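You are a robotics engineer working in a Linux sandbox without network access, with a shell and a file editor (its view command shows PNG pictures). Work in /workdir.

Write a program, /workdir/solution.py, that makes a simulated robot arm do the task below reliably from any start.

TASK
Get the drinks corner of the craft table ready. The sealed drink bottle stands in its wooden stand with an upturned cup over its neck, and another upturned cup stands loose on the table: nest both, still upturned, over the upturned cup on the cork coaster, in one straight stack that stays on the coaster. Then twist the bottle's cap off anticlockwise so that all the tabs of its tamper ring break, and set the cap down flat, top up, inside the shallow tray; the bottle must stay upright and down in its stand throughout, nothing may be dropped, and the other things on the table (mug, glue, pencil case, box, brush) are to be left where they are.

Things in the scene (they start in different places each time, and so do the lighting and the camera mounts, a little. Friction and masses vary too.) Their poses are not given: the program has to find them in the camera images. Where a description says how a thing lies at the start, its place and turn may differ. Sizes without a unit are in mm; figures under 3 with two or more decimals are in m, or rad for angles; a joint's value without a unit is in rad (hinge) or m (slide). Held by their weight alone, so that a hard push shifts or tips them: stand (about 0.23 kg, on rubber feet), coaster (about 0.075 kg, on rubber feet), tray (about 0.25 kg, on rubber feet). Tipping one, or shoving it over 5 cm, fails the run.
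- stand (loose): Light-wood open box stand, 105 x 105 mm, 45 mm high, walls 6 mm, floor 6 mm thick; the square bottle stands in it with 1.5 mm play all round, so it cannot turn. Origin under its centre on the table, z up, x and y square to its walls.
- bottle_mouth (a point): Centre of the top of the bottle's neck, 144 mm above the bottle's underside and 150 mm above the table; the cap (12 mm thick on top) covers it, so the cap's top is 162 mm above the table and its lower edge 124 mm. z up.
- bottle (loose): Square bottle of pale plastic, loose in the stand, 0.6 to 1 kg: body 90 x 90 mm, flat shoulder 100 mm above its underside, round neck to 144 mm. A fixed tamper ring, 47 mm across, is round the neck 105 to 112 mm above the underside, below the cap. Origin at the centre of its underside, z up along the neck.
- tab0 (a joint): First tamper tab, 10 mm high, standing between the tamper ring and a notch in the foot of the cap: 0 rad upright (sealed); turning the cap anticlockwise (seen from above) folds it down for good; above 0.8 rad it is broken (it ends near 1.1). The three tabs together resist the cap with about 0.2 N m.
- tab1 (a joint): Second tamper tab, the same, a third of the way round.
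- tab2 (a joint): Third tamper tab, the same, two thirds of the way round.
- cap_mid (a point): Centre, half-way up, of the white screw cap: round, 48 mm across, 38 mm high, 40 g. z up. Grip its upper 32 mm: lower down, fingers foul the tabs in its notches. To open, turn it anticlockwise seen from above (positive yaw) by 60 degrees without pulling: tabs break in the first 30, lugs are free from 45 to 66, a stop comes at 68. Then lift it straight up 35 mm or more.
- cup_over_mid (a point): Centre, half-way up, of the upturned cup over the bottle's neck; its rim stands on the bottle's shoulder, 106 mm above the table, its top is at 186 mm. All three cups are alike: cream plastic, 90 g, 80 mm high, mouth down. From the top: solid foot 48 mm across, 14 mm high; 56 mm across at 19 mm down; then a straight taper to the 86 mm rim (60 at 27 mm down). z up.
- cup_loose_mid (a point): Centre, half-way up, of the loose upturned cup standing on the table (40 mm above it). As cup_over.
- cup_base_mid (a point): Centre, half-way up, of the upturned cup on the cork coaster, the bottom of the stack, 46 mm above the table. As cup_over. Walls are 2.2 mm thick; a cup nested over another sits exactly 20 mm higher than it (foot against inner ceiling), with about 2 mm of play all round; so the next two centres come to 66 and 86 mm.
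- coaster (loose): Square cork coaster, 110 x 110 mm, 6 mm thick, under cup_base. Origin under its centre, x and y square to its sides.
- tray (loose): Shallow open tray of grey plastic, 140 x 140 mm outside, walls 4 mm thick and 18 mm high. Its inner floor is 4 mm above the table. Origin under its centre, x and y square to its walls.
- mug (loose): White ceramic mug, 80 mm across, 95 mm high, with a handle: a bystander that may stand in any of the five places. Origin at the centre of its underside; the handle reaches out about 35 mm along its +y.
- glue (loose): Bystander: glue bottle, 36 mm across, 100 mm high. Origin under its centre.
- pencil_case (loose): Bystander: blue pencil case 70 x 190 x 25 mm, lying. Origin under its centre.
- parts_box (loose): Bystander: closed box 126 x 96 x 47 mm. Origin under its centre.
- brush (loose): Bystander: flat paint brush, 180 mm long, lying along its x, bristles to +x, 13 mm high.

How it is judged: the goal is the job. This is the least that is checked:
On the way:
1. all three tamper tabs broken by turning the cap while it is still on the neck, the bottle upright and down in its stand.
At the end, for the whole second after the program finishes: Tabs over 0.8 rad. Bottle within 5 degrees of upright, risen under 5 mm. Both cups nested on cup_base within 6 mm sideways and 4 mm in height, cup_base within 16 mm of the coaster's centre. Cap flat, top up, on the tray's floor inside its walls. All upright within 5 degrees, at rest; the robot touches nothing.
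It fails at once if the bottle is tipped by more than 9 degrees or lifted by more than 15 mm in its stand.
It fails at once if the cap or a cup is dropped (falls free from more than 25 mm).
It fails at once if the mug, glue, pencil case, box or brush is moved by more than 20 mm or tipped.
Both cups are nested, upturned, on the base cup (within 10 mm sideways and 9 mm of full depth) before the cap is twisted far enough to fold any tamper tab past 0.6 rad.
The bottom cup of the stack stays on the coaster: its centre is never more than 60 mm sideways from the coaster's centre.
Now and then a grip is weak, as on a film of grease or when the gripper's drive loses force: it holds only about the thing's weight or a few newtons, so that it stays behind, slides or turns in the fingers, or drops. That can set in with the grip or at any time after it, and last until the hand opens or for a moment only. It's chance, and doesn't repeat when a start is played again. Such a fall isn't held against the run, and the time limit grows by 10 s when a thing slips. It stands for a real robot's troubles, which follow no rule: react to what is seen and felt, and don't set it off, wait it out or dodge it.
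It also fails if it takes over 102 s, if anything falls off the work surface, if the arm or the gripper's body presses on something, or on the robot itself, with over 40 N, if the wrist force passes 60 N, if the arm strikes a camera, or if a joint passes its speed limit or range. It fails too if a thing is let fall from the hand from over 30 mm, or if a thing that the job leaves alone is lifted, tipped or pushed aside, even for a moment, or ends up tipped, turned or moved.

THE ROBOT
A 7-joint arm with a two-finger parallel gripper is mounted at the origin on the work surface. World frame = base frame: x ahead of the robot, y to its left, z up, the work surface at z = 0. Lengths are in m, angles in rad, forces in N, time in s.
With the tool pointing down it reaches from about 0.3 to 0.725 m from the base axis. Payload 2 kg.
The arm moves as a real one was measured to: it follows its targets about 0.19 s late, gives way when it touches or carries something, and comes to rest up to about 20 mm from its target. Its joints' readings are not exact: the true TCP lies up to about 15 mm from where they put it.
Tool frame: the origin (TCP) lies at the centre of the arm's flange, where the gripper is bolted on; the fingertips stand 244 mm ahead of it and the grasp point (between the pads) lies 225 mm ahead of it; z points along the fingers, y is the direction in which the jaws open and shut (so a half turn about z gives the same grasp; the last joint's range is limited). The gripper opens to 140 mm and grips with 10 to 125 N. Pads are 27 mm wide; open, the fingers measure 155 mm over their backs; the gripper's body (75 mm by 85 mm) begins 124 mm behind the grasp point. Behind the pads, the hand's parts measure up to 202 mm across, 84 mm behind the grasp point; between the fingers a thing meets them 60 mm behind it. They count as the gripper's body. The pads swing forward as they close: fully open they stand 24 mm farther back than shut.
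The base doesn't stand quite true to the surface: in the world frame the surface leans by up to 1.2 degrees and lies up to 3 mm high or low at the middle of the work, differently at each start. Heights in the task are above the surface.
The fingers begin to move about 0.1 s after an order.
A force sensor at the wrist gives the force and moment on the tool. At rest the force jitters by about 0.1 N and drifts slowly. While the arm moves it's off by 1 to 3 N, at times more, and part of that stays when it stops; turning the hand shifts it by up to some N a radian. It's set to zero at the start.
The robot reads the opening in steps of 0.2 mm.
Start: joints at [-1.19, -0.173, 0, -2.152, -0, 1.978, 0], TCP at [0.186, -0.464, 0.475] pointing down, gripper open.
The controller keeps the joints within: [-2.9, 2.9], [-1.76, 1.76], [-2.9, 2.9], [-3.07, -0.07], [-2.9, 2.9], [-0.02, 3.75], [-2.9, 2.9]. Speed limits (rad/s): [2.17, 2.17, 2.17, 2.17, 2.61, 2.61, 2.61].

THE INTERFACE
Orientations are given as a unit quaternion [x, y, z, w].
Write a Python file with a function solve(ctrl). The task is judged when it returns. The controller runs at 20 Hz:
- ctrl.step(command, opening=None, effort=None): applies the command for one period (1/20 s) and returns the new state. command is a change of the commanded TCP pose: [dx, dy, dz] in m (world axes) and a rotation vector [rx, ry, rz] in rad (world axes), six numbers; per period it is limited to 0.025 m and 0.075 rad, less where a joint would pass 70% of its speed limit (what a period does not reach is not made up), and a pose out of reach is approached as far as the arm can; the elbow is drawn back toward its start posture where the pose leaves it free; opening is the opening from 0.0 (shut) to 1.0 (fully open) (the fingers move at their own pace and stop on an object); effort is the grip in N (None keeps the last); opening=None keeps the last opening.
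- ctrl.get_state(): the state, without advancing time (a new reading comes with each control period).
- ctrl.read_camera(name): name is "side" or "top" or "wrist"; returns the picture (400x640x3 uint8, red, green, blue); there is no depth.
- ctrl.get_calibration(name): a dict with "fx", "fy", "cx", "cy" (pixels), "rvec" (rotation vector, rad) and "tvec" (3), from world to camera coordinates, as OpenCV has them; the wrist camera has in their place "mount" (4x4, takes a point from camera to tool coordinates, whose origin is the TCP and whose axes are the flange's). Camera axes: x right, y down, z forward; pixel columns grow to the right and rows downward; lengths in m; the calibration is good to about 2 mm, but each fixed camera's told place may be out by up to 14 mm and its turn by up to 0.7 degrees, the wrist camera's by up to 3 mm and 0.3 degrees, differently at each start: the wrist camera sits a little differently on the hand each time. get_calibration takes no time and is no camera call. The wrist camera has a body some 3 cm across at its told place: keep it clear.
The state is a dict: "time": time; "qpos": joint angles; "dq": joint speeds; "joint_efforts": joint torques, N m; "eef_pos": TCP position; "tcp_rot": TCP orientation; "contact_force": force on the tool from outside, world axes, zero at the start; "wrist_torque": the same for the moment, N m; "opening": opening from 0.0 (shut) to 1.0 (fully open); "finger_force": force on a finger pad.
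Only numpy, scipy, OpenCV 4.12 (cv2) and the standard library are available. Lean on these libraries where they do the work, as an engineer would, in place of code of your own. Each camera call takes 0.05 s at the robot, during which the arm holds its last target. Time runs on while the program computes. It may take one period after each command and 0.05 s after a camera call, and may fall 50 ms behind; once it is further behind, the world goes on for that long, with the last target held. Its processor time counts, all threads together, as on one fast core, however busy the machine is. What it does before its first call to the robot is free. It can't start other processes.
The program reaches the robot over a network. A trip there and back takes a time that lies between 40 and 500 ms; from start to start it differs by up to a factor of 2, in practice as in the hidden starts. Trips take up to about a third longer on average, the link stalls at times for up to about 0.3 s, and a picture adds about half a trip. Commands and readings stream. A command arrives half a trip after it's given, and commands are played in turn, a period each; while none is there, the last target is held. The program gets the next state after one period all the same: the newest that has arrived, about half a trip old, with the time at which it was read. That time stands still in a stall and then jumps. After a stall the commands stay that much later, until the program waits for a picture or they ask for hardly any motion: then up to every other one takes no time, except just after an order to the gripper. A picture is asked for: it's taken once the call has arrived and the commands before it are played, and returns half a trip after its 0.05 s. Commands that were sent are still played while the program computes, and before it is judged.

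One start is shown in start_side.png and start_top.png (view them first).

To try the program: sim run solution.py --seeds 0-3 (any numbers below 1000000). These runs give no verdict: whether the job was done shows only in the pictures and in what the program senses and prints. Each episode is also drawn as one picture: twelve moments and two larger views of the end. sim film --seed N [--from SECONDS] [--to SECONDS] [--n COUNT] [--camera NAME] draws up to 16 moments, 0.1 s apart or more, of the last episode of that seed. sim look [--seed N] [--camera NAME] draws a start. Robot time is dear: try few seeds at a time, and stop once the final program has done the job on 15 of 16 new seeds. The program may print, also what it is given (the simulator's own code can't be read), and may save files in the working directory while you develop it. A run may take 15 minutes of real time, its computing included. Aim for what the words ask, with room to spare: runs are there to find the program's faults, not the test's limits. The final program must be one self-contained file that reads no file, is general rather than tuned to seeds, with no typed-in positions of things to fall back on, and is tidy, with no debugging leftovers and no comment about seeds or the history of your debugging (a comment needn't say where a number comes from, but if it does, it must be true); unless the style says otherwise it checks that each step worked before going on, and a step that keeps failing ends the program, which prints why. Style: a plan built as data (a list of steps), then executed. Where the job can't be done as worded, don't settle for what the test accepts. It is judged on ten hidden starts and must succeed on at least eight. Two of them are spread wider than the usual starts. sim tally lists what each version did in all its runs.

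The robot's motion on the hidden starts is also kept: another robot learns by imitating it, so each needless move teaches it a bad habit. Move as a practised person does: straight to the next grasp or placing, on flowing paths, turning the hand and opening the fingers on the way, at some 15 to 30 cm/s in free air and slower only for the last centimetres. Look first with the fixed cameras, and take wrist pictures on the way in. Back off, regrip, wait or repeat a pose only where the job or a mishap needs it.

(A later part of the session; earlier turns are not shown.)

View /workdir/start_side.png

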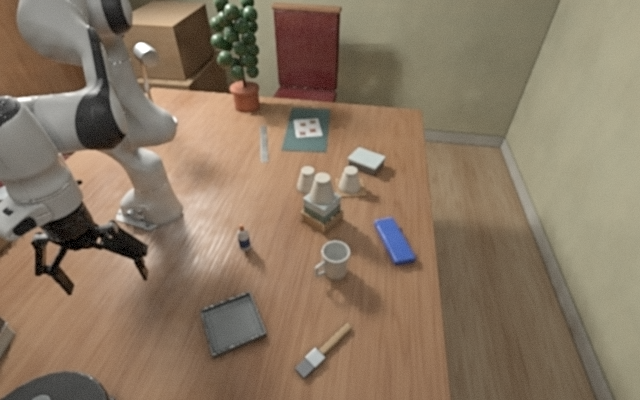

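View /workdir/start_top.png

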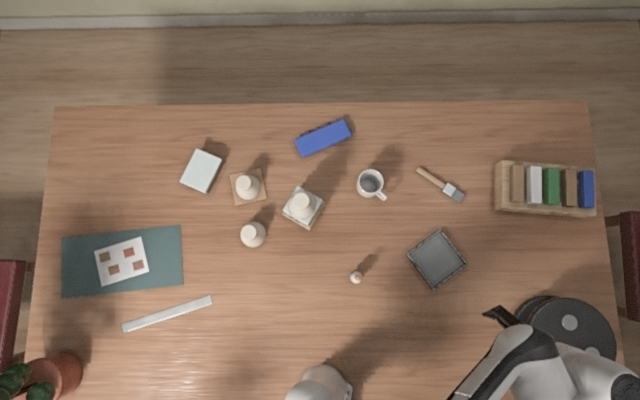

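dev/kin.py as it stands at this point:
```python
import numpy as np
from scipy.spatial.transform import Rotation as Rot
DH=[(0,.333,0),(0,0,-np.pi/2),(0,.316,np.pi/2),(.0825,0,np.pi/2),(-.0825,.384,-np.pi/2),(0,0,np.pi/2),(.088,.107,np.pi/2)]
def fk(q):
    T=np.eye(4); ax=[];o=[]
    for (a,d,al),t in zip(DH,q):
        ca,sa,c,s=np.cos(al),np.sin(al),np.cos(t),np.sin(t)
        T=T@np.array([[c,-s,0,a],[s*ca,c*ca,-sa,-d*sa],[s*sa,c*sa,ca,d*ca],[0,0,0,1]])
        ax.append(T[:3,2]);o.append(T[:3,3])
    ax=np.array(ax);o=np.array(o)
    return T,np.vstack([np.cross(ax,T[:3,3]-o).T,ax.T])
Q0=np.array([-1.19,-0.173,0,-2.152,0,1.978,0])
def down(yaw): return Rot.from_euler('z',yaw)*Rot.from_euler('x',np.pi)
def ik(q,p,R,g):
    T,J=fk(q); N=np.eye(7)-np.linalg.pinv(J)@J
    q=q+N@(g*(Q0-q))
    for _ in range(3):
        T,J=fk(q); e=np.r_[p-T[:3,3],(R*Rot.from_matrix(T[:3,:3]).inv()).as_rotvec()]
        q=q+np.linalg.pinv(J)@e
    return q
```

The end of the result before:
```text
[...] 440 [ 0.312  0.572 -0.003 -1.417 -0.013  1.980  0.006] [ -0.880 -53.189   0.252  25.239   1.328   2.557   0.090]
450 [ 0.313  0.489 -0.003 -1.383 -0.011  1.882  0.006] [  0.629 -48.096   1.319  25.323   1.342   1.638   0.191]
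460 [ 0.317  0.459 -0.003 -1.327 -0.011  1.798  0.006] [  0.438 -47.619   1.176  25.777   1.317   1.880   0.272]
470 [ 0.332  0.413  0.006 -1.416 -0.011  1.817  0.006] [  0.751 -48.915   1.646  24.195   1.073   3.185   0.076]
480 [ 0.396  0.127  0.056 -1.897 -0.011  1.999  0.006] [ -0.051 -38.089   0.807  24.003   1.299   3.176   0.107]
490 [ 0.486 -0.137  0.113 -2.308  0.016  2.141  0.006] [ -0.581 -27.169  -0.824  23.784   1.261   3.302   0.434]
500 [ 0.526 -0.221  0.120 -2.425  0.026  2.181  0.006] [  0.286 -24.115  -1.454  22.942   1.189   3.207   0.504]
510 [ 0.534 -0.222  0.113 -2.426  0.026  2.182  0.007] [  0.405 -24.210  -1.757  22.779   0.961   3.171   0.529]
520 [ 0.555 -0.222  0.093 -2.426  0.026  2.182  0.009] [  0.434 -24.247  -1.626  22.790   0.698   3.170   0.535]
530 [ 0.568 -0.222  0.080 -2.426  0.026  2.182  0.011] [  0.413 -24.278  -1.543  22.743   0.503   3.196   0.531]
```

```bash
cd /workdir; cat > dev/an3.py <<'E'
import pickle,sys;sys.path.insert(0,'dev')
from kin import *
np.set_printoptions(precision=1,suppress=True,linewidth=200,floatmode='fixed')
log,pics,cal=pickle.load(open('/workdir/data/exp1.pkl','rb'))
# at-rest samples: commanded joints taken as the IK solution with the elbow where it is measured
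Kq=np.diag([40,30,50,25,35,25,10.]);Kx=np.diag([750,750,750,15,15,15.])
for i in list(range(68,90,10))+[120,172,228,272,300,312,324,340,356,372,388,404,420,430,510,530]:
    p,y,s=log[i]; q=s['qpos']; T,J=fk(q)
    e=np.r_[p-T[:3,3],(down(y)*Rot.from_matrix(T[:3,:3]).inv()).as_rotvec()]
    dq=np.linalg.pinv(J)@e
    K=Kq+J.T@Kx@J
    print(i,'dq',dq*1e3,'K dq',K@dq,'tau',s['joint_efforts'],'v',s['dq']*100)
E
python3 dev/an3.py
```

```text
68 dq [  0.2  15.4   1.5  37.2 -18.9 -38.0  -6.9] K dq [-0.1 -1.4 -0.1  3.5 -1.0 -0.4 -0.3] tau [  0.7 -27.2  -1.2  26.3  -0.2   1.8  -0.3] v [ 12.2   0.5 -12.5   0.9  -0.8   0.0  -0.1]
78 dq [  0.3  15.8   1.7  37.0 -19.0 -37.2  -4.4] K dq [-0.1 -1.2 -0.0  3.4 -0.9 -0.4 -0.2] tau [  0.7 -27.8  -1.2  26.3  -0.2   1.9  -0.3] v [ 10.6   0.1 -10.5  -0.1  -0.6   0.0   0.1]
88 dq [  0.3  15.4   1.8  36.9 -19.1 -37.1  -2.4] K dq [-0.0 -1.3  0.0  3.4 -0.9 -0.4 -0.2] tau [  0.6 -28.3  -1.1  26.3  -0.3   1.8  -0.3] v [ 8.8  0.4 -8.5 -0.0 -0.6  0.3  0.3]
120 dq [  0.9  -9.8   1.3  -6.3 -18.4  13.7   3.9] K dq [ 0.2 -2.1  0.2  1.2 -0.9  0.7 -0.0] tau [  0.7 -31.4  -0.6  24.5  -0.3   3.2  -0.1] v [ 4.9 -0.1 -4.9 -0.2 -0.2 -0.3  0.2]
172 dq [  0.1  -9.5   0.3  -6.2 -17.5  13.5 -15.2] K dq [ 0.0 -2.0  0.0  1.2 -1.0  0.7 -0.5] tau [  0.7 -31.6  -0.5  24.4  -0.3   3.1  -0.5] v [ 1.8  0.2 -1.9  0.2  0.1  0.1 -0.2]
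228 dq [ 11.4  17.7  -7.3  45.3 -14.6 -37.8  28.8] K dq [ 1.2 -2.1  0.1  3.3 -0.6 -0.5  0.6] tau [  0.6 -47.5   0.9  26.2   0.3   1.8   0.5] v [ 1.9  0.4 -2.5  1.2 -0.1 -0.6 -0.1]
272 dq [  5.0 -12.4  -3.4 -12.7  -0.7  14.7  22.1] K dq [ 0.8 -2.8  0.3  1.2  0.1  0.8  0.5] tau [  0.4 -50.1   0.5  24.4   1.0   3.2   0.4] v [ 0.6  0.4 -0.8  0.5  0.2 -0.0  0.1]
300 dq [ 2.0 23.0 -2.1 45.1  2.9 -7.7 15.7] K dq [-0.1 -1.6 -0.2  4.0  0.2  1.0  0.4] tau [  0.4 -49.4   0.3  25.5   1.2   3.1   0.3] v [ 0.2  0.2 -0.6 -0.2 -0.0  0.2  0.1]
312 dq [ 3.8  3.4 -0.3 14.0  3.7 -0.2 16.8] K dq [ 1.4 -2.2  1.0  2.3  0.4  0.6  0.4] tau [  0.4 -49.3   0.3  26.0   1.2   2.9   0.3] v [-0.0  0.3 -0.1  0.3 -0.2  0.2 -0.1]
324 dq [ 2.2 -2.4 -0.9  4.6  4.6  3.3 17.0] K dq [ 0.5 -2.4  0.4  1.9  0.4  0.6  0.4] tau [  0.3 -49.9   0.2  24.9   1.3   3.0   0.3] v [ 0.2 -0.1 -0.4 -0.0 -0.0  0.1 -0.2]
340 dq [  2.0 -21.3  -0.9 -24.7   5.5  15.3  18.9] K dq [ 0.5 -3.5  0.4  0.8  0.4  0.6  0.5] tau [  0.4 -50.7   0.3  24.1   1.3   3.1   0.4] v [ 0.1  0.0  0.1  0.0  0.1  0.3 -0.2]
356 dq [  3.8 -33.7  -0.6 -37.0   5.7  17.6  22.9] K dq [ 1.4 -5.7  1.0  1.3  0.5  0.7  0.6] tau [  0.4 -52.0   0.2  24.1   1.3   3.2   0.5] v [ 0.0 -0.7 -0.1 -0.6 -0.3  0.2  0.0]
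372 dq [  6.4 -24.9  -0.7 -23.5   5.5  12.6  28.7] K dq [ 2.4 -5.2  1.7  1.8  0.6  0.7  0.7] tau [  0.3 -51.7   0.3  24.3   1.3   3.2   0.5] v [ 0.2  0.1 -0.7  0.1  0.1 -0.5  0.5]
388 dq [ -2.6 -28.5  -3.1 -29.5   6.9  14.9  17.3] K dq [-2.1 -5.3 -1.7  1.5  0.3  0.7  0.5] tau [  0.3 -51.6   0.2  24.7   1.3   3.1   0.5] v [-0.2  0.0 -0.3  0.0  0.2  0.3 -0.4]
404 dq [ -5.9 -34.7  -1.4 -39.4   9.3  18.8   8.8] K dq [-2.8 -5.6 -2.1  1.1  0.3  0.7  0.4] tau [ -0.3 -51.8   0.1  24.4   1.3   3.2   0.4] v [ 0.1  0.0  0.0 -0.1 -0.1  0.1 -0.1]
420 dq [ -9.0 -40.3   0.0 -48.6  11.5  22.4   0.7] K dq [-3.6 -5.8 -2.5  0.6  0.4  0.6  0.2] tau [ -0.7 -52.0   0.0  24.0   1.3   3.2   0.2] v [-0.2  0.0 -0.0  0.0 -0.2  0.2 -0.0]
430 dq [ -6.6 -34.6   2.9 -39.1  13.0  18.7  -0.3] K dq [-1.6 -5.6 -0.8  1.1  0.6  0.7  0.1] tau [ -1.2 -51.9   0.0  24.0   1.3   3.2   0.1] v [ 0.0  0.2 -0.2 -0.3  0.1  0.3  0.2]
510 dq [  1.3 -27.2   2.5 -19.6   9.6  15.6  20.5] K dq [ 0.4 -3.0  0.4  0.5  0.6  0.6  0.5] tau [  0.4 -24.2  -1.8  22.8   1.0   3.2   0.5] v [ 3.8  0.1 -3.7 -0.4 -0.3 -0.1  0.6]
530 dq [ -0.3 -26.4   4.4 -19.2   0.0  15.7  24.0] K dq [ 0.3 -3.0  0.5  0.5  0.2  0.6  0.5] tau [  0.4 -24.3  -1.5  22.7   0.5   3.2   0.5] v [ 2.6 -0.1 -2.9  0.2  0.4  0.1  0.4]
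```

```bash
cd /workdir; cat > dev/z.py <<'E'
import pickle,cv2,numpy as np
ims=[]
for s in range(12):
    d=pickle.load(open(f'/workdir/data/s{s}.pkl','rb')); c=d['wrist_cal']; M=c['mount']; k=5
    row=[]
    for sg,x0 in ((1,150),(-1,410)):
        im=cv2.resize(d['wrist'][215:305,x0:x0+80,::-1],None,fx=k,fy=k,interpolation=cv2.INTER_CUBIC)
        for P in ([-.0135,sg*.07,.22],[.0135,sg*.07,.22],[-.0135,sg*.0775,.22],[-.0135,sg*.0775,.18]):
            C=(np.array(P)-M[:3,3])@M[:3,:3]; u=c['fx']*C[0]/C[2]+c['cx']; v=c['fy']*C[1]/C[2]+c['cy']
            cv2.circle(im,(int((u-x0+.5)*k),int((v-215+.5)*k)),3,(0,255,0),-1)
        row.append(cv2.resize(im,None,fx=.75,fy=.75,interpolation=cv2.INTER_AREA))
    ims.append(np.hstack(row))
cv2.imwrite('pics/r.png',np.vstack([np.hstack(ims[i:i+3]) for i in range(0,12,3)]))
log,pics,cal=pickle.load(open('/workdir/data/exp1.pkl','rb'))
cv2.imwrite('pics/r2.png',np.vstack([np.hstack([cv2.resize(pics[i][2][130:290,200:400,::-1],None,fx=4,fy=4,interpolation=cv2.INTER_CUBIC) for i in r]) for r in ((1,3),(4,5))]))
E
python3 dev/z.py
```

View /workdir/pics/r.png

View /workdir/pics/r2.png

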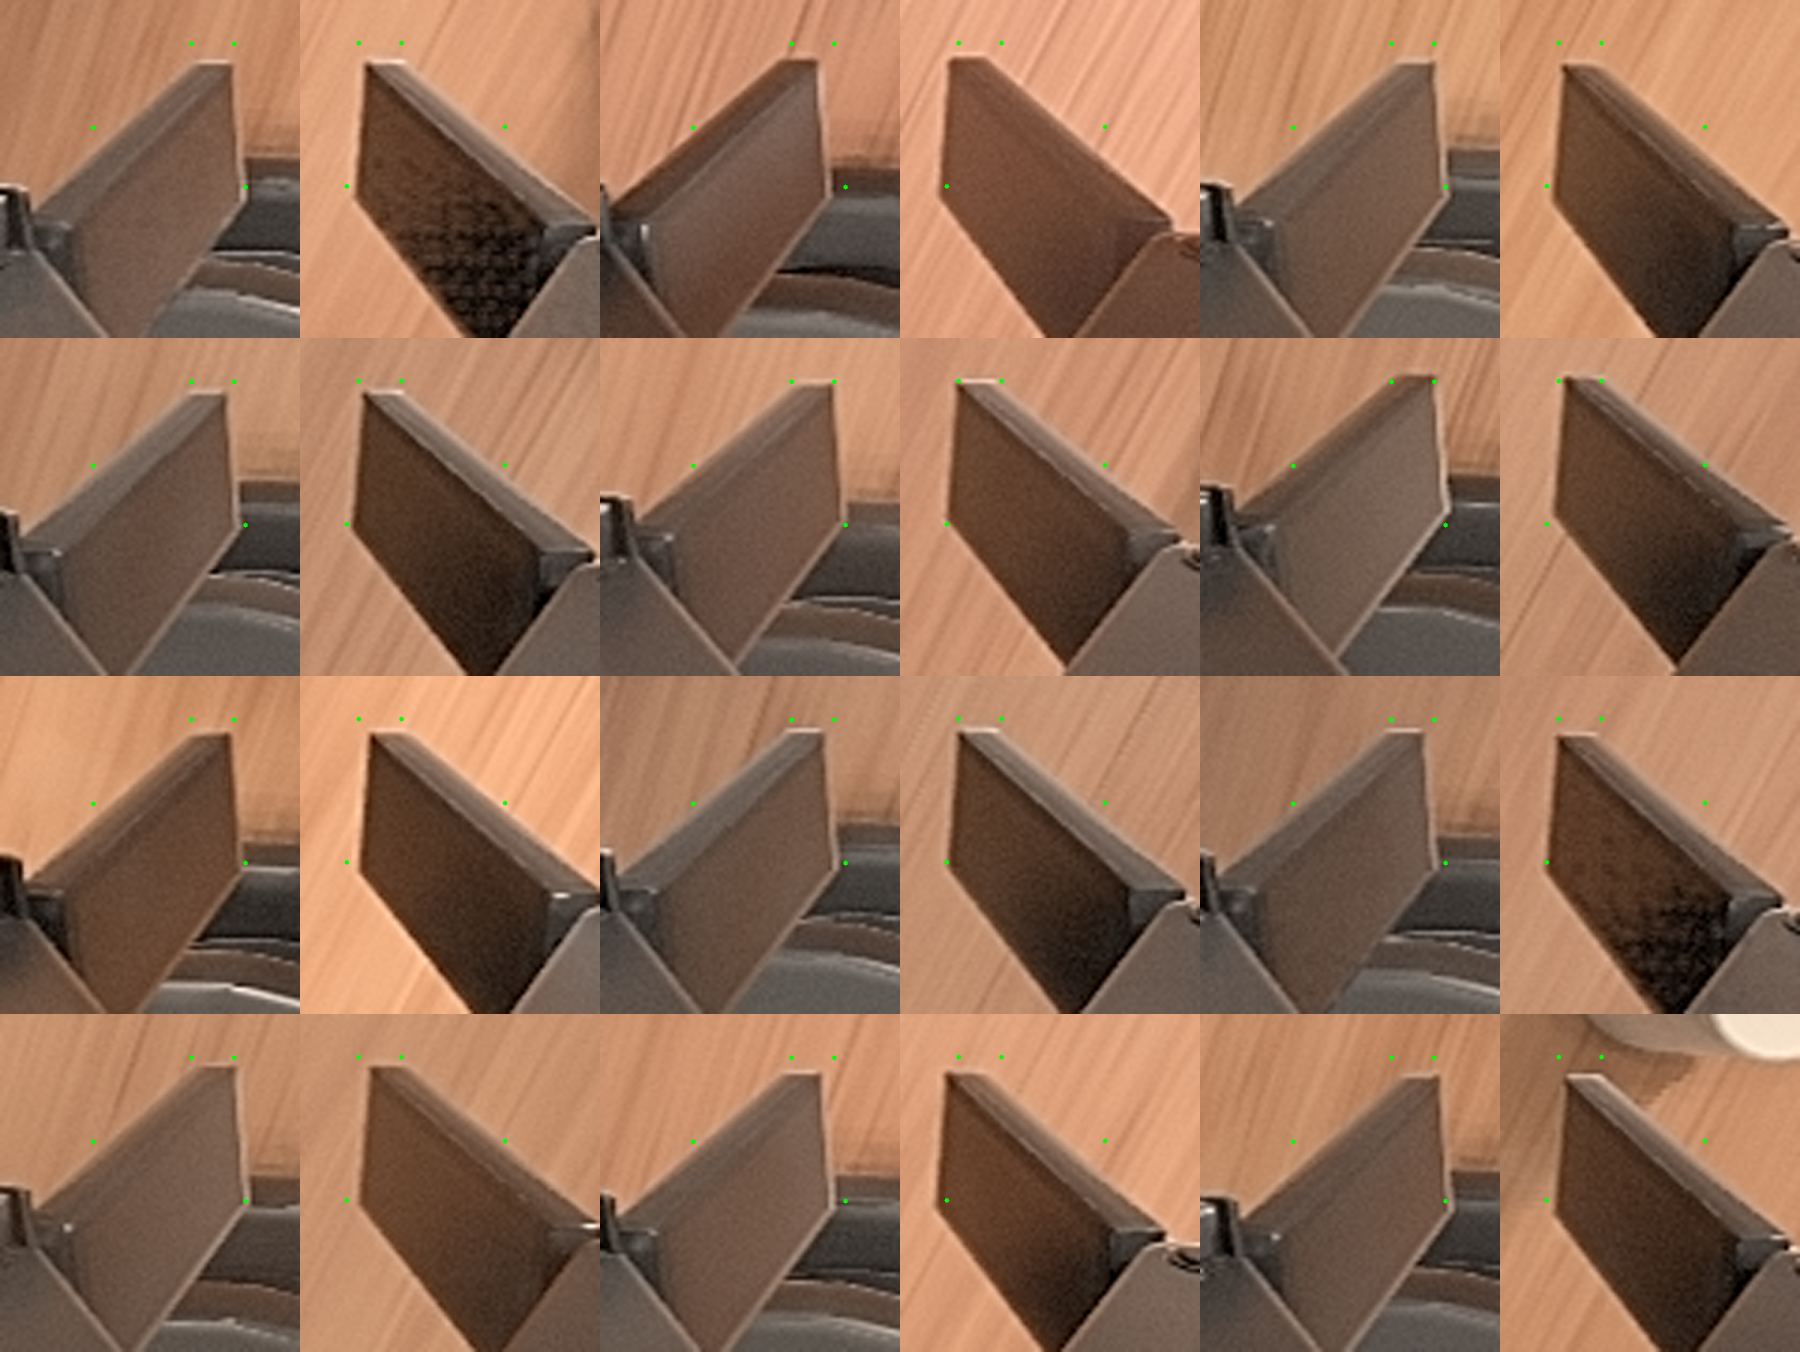

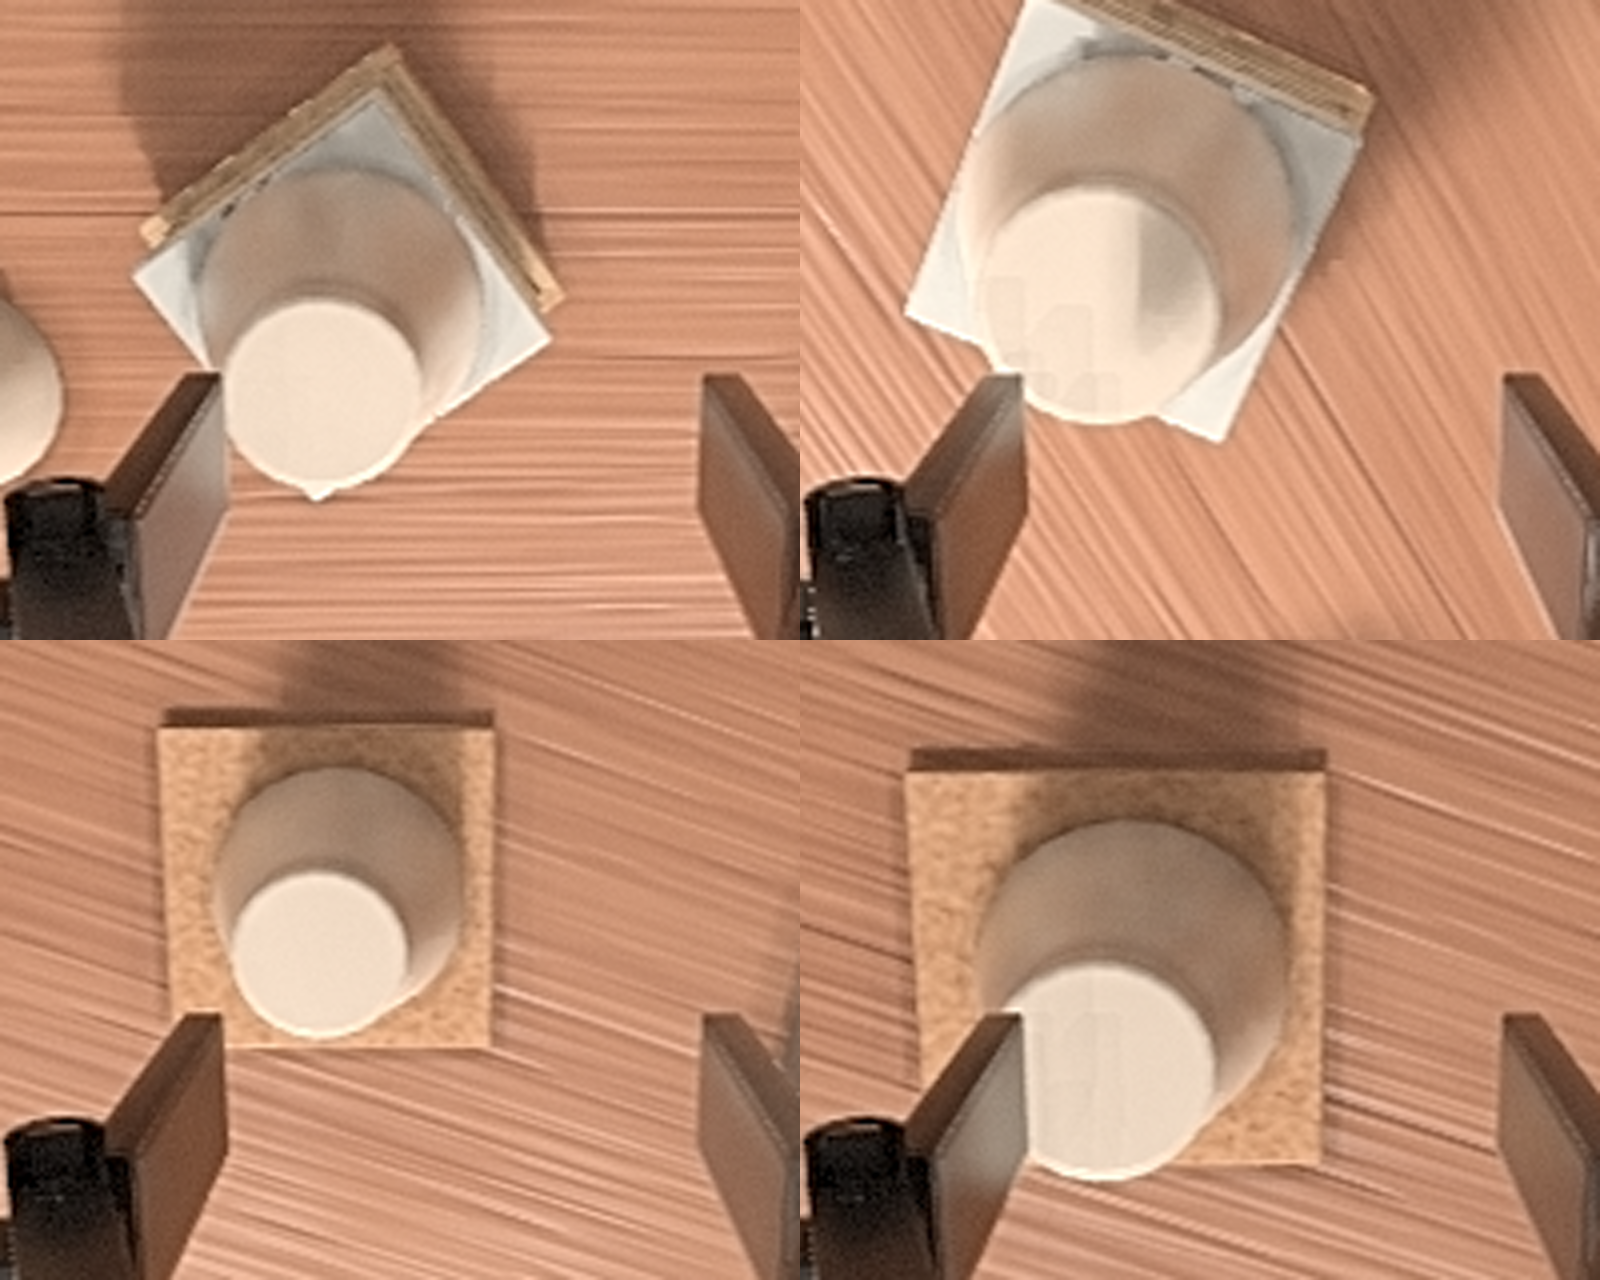

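```bash
cd /workdir; cat > dev/p1_head.py <<'E'
"""Nest two cups on the coaster's cup, then uncap the bottle and put the cap in the tray.

The top camera gives the layout; a wrist picture on the way in gives each grasp and
placing its last millimetres; touch ends each placing. The job is the list PLAN.
Units: m, rad, N, s. A round thing's position is the centre of its top face.
"""
from collections import deque
from dataclasses import dataclass, field

import cv2
import numpy as np
from scipy.ndimage import map_coordinates
from scipy.spatial.transform import Rotation

cv2.setNumThreads(1)

UP = np.array([0.0, 0.0, 1.0])

# The things. A profile lists the circles of a round thing: (radius, depth below its top).
CUP = ((0.024, 0.0), (0.028, 0.019), (0.043, 0.080))
CAP = ((0.024, 0.0), (0.024, 0.038))
CUP_HEIGHT, CAP_HEIGHT = 0.080, 0.038
NEST_RISE = 0.020
GRIP_WIDTH = 0.048
COASTER_TOP, SHOULDER_TOP, CAP_TOP, TRAY_FLOOR = 0.006, 0.106, 0.162, 0.004
BOTTLE_SIDE, COASTER_SIDE, TRAY_SIDE = 0.090, 0.110, 0.140

# The hand.
FULL_GAP = 0.140
PAD_HALF_WIDTH = 0.0135


class Failure(Exception):
    """A step did not work; the message says why."""


def unit(v):
    return v / np.maximum(np.linalg.norm(v, axis=-1, keepdims=True), 1e-12)


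def fingertip_reach(gap):
    """Flange-to-fingertip distance: the pads swing on an arc, from 244 mm shut to 220 mm open."""
    return 0.1441 + np.sqrt(0.1 ** 2 - (gap / 2 - 0.0049) ** 2)


GRIP_REACH = fingertip_reach(GRIP_WIDTH)


# ---------------------------------------------------------------- cameras

@dataclass
class Camera:
    """Pinhole camera; `axes` and `place` give its pose in the frame the points are in."""
    focal: np.ndarray
    centre: np.ndarray
    axes: np.ndarray
    place: np.ndarray

    @classmethod
    def from_calibration(cls, cal):
        """A fixed camera comes in the world frame, the wrist camera in the tool frame."""
        lens = np.array([cal["fx"], cal["fy"]]), np.array([cal["cx"], cal["cy"]])
        if "mount" in cal:
            mount = np.asarray(cal["mount"], float)
            return cls(*lens, mount[:3, :3], mount[:3, 3])
        axes = Rotation.from_rotvec(np.ravel(cal["rvec"])).as_matrix().T
        return cls(*lens, axes, -axes @ np.ravel(cal["tvec"]))

    def moved(self, turn, shift):
        return Camera(self.focal, self.centre, turn @ self.axes, turn @ self.place + shift)

    def project(self, points):
        local = (points - self.place) @ self.axes
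        return local[..., :2] / local[..., 2:] * self.focal + self.centre


def circle(radius, count):
    """Points of a circle and their outward normals, in the plane z = 0."""
    angle = np.arange(count) * 2 * np.pi / count
    normals = np.column_stack([np.cos(angle), np.sin(angle), np.zeros(count)])
    return radius * normals, normals


def square(side, yaw, along):
    """Points of a square, at the fractions `along` (-1 to 1) of each side, and their normals."""
    angle = yaw + np.repeat(np.arange(4), len(along)) * np.pi / 2
    normals = np.column_stack([np.cos(angle), np.sin(angle), np.zeros(len(angle))])
    return side / 2 * (normals + np.tile(along, 4)[:, None] * np.cross(UP, normals)), normals

E
cat > dev/p3_wrist.py <<'E'

# ---------------------------------------------------------------- outlines in wrist pictures

@dataclass
class Pose:
    """Where a thing is: the centre of its top face and the turn of its axes."""
    top: np.ndarray
    turn: Rotation = field(default_factory=Rotation.identity)

    @property
    def axis(self):
        return self.turn.apply(UP)

    def carry(self, points):
        return points @ self.turn.as_matrix().T + self.top

    def nudged(self, change):
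        return Pose(self.top + change[:3], Rotation.from_rotvec(change[3:]) * self.turn)


def inset(pixels, others):
    """How far each pixel lies inside the convex hull of `others` (negative outside)."""
    hull = cv2.convexHull(others.astype(np.float32))
    return np.array([cv2.pointPolygonTest(hull, (u, v), True) for u, v in pixels.tolist()])


def round_outline(profile):
    """Outline of a round thing: its silhouette, and its top edge where that stands clear."""
    rings = [circle(radius, 72) for radius, _ in profile]
    points = np.vstack([ring[0] - depth * UP for ring, (_, depth) in zip(rings, profile)])
    tangents = np.cross(UP, np.vstack([ring[1] for ring in rings]))
    on_top = points[:, 2] == 0

    def outline(camera, pose):
        pixels = camera.project(pose.carry(points))
        depth = inset(pixels, pixels)
        keep = (depth < 0.2) | (on_top & (depth > 3))
        return points[keep], tangents[keep]
    return outline


def pad_outline(camera, pose):
    """Edges of the two fully open pads, in the tool frame."""
    points, tangents = [], []
    tip, face, half = fingertip_reach(FULL_GAP), FULL_GAP / 2, PAD_HALF_WIDTH
    edges = (((-half, face + 0.0015, tip), (-half, face + 0.005, tip)),
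             ((-half + 0.002, face, tip), (half - 0.005, face, tip)),
             ((-half, face + 0.0075, tip - 0.005), (-half, face + 0.0075, tip - 0.045)))
    for side in (1, -1):
        for start, end in np.array(edges) * (1, side, 1):
            points.append(np.linspace(start, end, 10))
            tangents.append(np.tile(unit(end - start), (10, 1)))
    return np.vstack(points), np.vstack(tangents)


class View:
    """A picture with its camera, in which outlines are searched for and fitted."""

    def __init__(self, image, camera):
        self.camera = camera
        smooth = cv2.GaussianBlur(image.astype(np.float32), (0, 0), 0.8)
        red, green, blue = cv2.split(smooth)
        # Colour counts for more than brightness, which wood grain and shadows disturb.
        self.colour = cv2.merge([(red + green + blue) / 3, 1.5 * (blue - 0.65 * red),
                                 3 * (green - (red + blue) / 2)])
        self.hidden = np.ones(image.shape[:2], np.uint8)
        self.hidden[4:-4, 4:-4] = 0

    def hide(self, points):
        """Ignore what lies behind the convex body with these corners."""
        hull = cv2.convexHull(np.rint(self.camera.project(points)).astype(np.int32))
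        cv2.fillConvexPoly(self.hidden, hull, 1)
        cv2.polylines(self.hidden, [hull], True, 1, 5)

    def shows(self, pixels):
        return cv2.remap(self.hidden, pixels.astype(np.float32), None, cv2.INTER_NEAREST,
                         borderMode=cv2.BORDER_REPLICATE) == 0

    def sample(self, pixels):
        return cv2.remap(self.colour, pixels.astype(np.float32), None, cv2.INTER_LINEAR,
                         borderMode=cv2.BORDER_REPLICATE)

    def trace(self, points, tangents, pose):
        """Pixels of outline points and the outline's normals there."""
        pixels = self.camera.project(pose.carry(points))
        along = unit(self.camera.project(pose.carry(points + 1e-4 * tangents)) - pixels)
        return pixels, along[:, ::-1] * (1, -1)

    def search(self, outline, pose, radius, step=0.002):
        """The pose, shifted level by up to `radius`, whose outline lies best on edges."""
        points, tangents = (part[::2] for part in outline(self.camera, pose))
        _, normals = self.trace(points, tangents, pose)
        grid = np.mgrid[-radius:radius:step, -radius:radius:step, 0:1].reshape(3, -1).T
        grid = grid[np.linalg.norm(grid, axis=1) <= radius]
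        pixels = self.camera.project(pose.carry(points) + grid[:, None])
        contrast = np.linalg.norm(self.sample(pixels + 2 * normals) - self.sample(pixels - 2 * normals), axis=2)
        shown = self.shows(pixels)
        score = (np.tanh(contrast / 30) * shown).sum(axis=1) / (shown.sum(axis=1) + 0.15 * len(points))
        return Pose(pose.top + grid[score.argmax()], pose.turn)

    def fit(self, outline, pose, spread):
        """Pull the outline onto the picture's edges.

        `spread` is how far the pose may be out (x, y, z and three turns). Returns the
        pose and the share of the outline in view that found an edge.
        """
        spread = np.asarray(spread, float)
        total = np.zeros(6)
        for reach in (5, 3.5, 2.5, 2, 2):
            points, tangents = outline(self.camera, pose)
            pixels, normals = self.trace(points, tangents, pose)
            shown = self.shows(pixels[None])[0]
            if shown.sum() < 12:
                return pose, 0.0
            points, pixels, normals = points[shown], pixels[shown], normals[shown]
            offsets = np.arange(-reach, reach + 0.01, 0.125)
            probes = pixels[:, None] + offsets[:, None] * normals[:, None]
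            contrast = np.linalg.norm(self.sample(probes + 0.75 * normals[:, None])
                                      - self.sample(probes - 0.75 * normals[:, None]), axis=2)
            best = (contrast * (1 - 0.15 * (offsets / reach) ** 2)).argmax(axis=1)
            miss, strength = offsets[best], contrast.max(axis=1)
            trust = np.tanh(strength / 15) * (np.abs(miss) < reach - 0.1)
            slopes = np.column_stack([
                ((self.camera.project(pose.nudged(1e-5 * e).carry(points)) - pixels) * normals).sum(axis=1)
                for e in np.eye(6)]) * spread / 1e-5
            change = np.zeros(6)
            for _ in range(6):
                weights = trust / (1 + ((miss - slopes @ change) / (0.25 * reach)) ** 2)
                change = np.linalg.solve(slopes.T * weights @ slopes + np.eye(6),
                                         slopes.T @ (weights * miss) - total)
            total += change
            pose = pose.nudged(change * spread)
        return pose, np.mean((np.abs(miss - slopes @ change) < 1) & (strength > 5))


def calibrate_on_pads(image, camera):
    """Correct the wrist camera's place in the tool frame from where it sees the open pads."""
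    view = View(image, camera)
    pose = view.search(pad_outline, Pose(np.zeros(3)), 0.007, 0.001)
    pose, quality = view.fit(pad_outline, pose, [0.003] * 3 + [0.003] * 3)
    if quality < 0.5:
        return camera
    back = pose.turn.inv()
    return camera.moved(back.as_matrix(), -back.apply(pose.top))

E
cat > dev/t1.py <<'E'
import pickle,time
exec(open('dev/p1_head.py').read()+open('dev/p3_wrist.py').read())
np.set_printoptions(precision=2,suppress=True,linewidth=200,floatmode='fixed')
A=[]
for s in range(20):
    d=pickle.load(open(f'/workdir/data/s{s}.pkl','rb')); cam=Camera.from_calibration(d['wrist_cal'])
    t=time.time();view = View(d['wrist'], cam)
    pose = view.search(pad_outline, Pose(np.zeros(3)), 0.007, 0.001)
    pose, q = view.fit(pad_outline, pose, [0.003] * 3 + [0.003] * 3)
    e=(pose.carry(np.array([0,0,.22]))-[0,0,.22])*1e3; A.append(np.r_[e,np.degrees(pose.turn.as_rotvec())])
    print(s,A[-1],'%.2f %.3f'%(q,time.time()-t))
print(np.mean(A,0),np.std(A,0))
log,pics,cal=pickle.load(open('/workdir/data/exp1.pkl','rb'))
cam=calibrate_on_pads(pics[0][2],Camera.from_calibration(cal))
def draw(v,im,outline,pose,k=4):
    p,t=outline(v.camera,pose); uv=v.camera.project(pose.carry(p)); sh=v.shows(uv[None])[0]
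    c=uv.mean(0).astype(int); x0,y0=max(0,c[0]-60),max(0,c[1]-60)
    o=cv2.resize(cv2.getRectSubPix(np.ascontiguousarray(im[...,::-1]),(120,120),(x0+59.5,y0+59.5)),None,fx=k,fy=k,interpolation=cv2.INTER_CUBIC)
    for (u,w),s in zip(uv,sh): cv2.circle(o,(int((u-x0+.5)*k),int((w-y0+.5)*k)),1,(0,255,0) if s else (0,0,255),-1)
    return o
outs=[]
for i,guess in ((1,(.546,-.011,.186)),(2,(.546,-.011,.186)),(3,(.546,-.011,.186)),(4,(.678,.217,.086)),(5,(.678,.217,.086)),(6,(.678,.217,.086)),(1,(.603,-.167,.08)),(3,(.603,-.167,.08))):
    a,b,im=pics[i]; R=Rotation.from_quat(b['tcp_rot']).as_matrix(); t=time.time()
    v=View(im,cam.moved(R,b['eef_pos'])); gap=b['opening']*.14
    for sg in (1,-1):
        v.hide(np.array([[x,sg*y,z] for x in (-.0135,.0135) for y in (gap/2,gap/2+.0075) for z in (.15,fingertip_reach(gap))])@R.T+b['eef_pos'])
    o=round_outline(CUP); p=v.search(o,Pose(np.array(guess)),.055); p0=p.top
    p,q=v.fit(o,p,[.01,.01,.015,.03,.03,1e-4]); print(i,p0*1e3,p.top*1e3,np.degrees(p.turn.as_rotvec()),'%.2f %.3f'%(q,time.time()-t))
    outs.append(draw(v,im,o,p))
cv2.imwrite('pics/r.png',np.vstack([np.hstack(outs[:4]),np.hstack(outs[4:])]))
E
python3 dev/t1.py
```

View /workdir/pics/r.png

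```text
0 [ 3.41 -0.74 -1.59  0.04 -0.05  0.04] 0.75 0.016
1 [ 2.51  1.90 -0.76  0.01 -0.05 -0.01] 0.75 0.009
2 [ 3.67 -0.43 -1.29  0.05 -0.05  0.10] 0.93 0.007
3 [ 1.86 -0.07 -2.07  0.03 -0.04  0.06] 0.77 0.007
4 [ 0.69  0.26  0.09 -0.02 -0.05 -0.04] 0.77 0.008
5 [-0.84 -0.92  0.02  0.07 -0.03  0.17] 0.73 0.008
6 [ 1.86 -0.80 -3.05  0.02 -0.06  0.03] 0.95 0.007
7 [ 1.58  1.12 -3.01  0.02 -0.06  0.04] 0.75 0.008
8 [ 2.54  0.56 -1.21  0.06 -0.04  0.17] 0.70 0.007
9 [ 1.31 -1.41 -1.56  0.03 -0.04  0.04] 0.70 0.007
10 [ 3.32  2.03  0.38  0.02 -0.05  0.02] 0.77 0.010
11 [ 3.59 -1.42 -0.50  0.03 -0.02  0.00] 0.68 0.008
12 [ 0.43  0.35 -3.57  0.02 -0.03  0.10] 0.70 0.008
13 [ 1.25 -1.75 -2.53  0.05 -0.05  0.13] 0.75 0.007
14 [ 2.82 -0.67 -1.27  0.04 -0.05  0.07] 0.77 0.007
15 [ 1.22  2.88 -2.92  0.06 -0.04  0.07] 0.78 0.008
16 [ 3.08  0.61 -3.16  0.05 -0.06  0.12] 0.95 0.007
17 [ 0.14  0.06 -2.44  0.07 -0.04  0.19] 0.75 0.006
18 [ 3.31 -0.23 -3.37  0.06 -0.06  0.17] 0.92 0.007
19 [ 1.97  1.41 -0.92  0.06 -0.03  0.17] 0.72 0.007
[ 1.99  0.14 -1.74  0.04 -0.04  0.08] [1.24 1.22 1.20 0.02 0.01 0.07]
1 [563.00 -42.00 186.00] [561.16 -40.35 192.89] [-1.71  2.10  0.01] 0.84 0.020
2 [563.00 -40.00 186.00] [561.40 -39.53 191.71] [-1.03  0.20 -0.00] 0.87 0.018
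3 [563.00 -38.00 186.00] [561.49 -38.67 192.90] [-1.53  2.44  0.01] 0.76 0.022
4 [701.00 182.00  86.00] [698.86 183.15  89.67] [-0.84 -0.39 -0.00] 0.92 0.021
5 [699.00 186.00  86.00] [697.78 185.29  90.73] [-0.89 -0.11 -0.00] 0.93 0.020
6 [699.00 186.00  86.00] [698.04 185.84  89.99] [-0.99  0.02  0.00] 0.94 0.020
1 [ 620.00 -206.00   80.00] [ 617.87 -202.82   87.77] [-1.67 -0.14  0.00] 0.99 0.019
3 [ 620.00 -204.00   80.00] [ 617.81 -200.52   87.95] [-1.23 -0.06  0.00] 0.99 0.019
```

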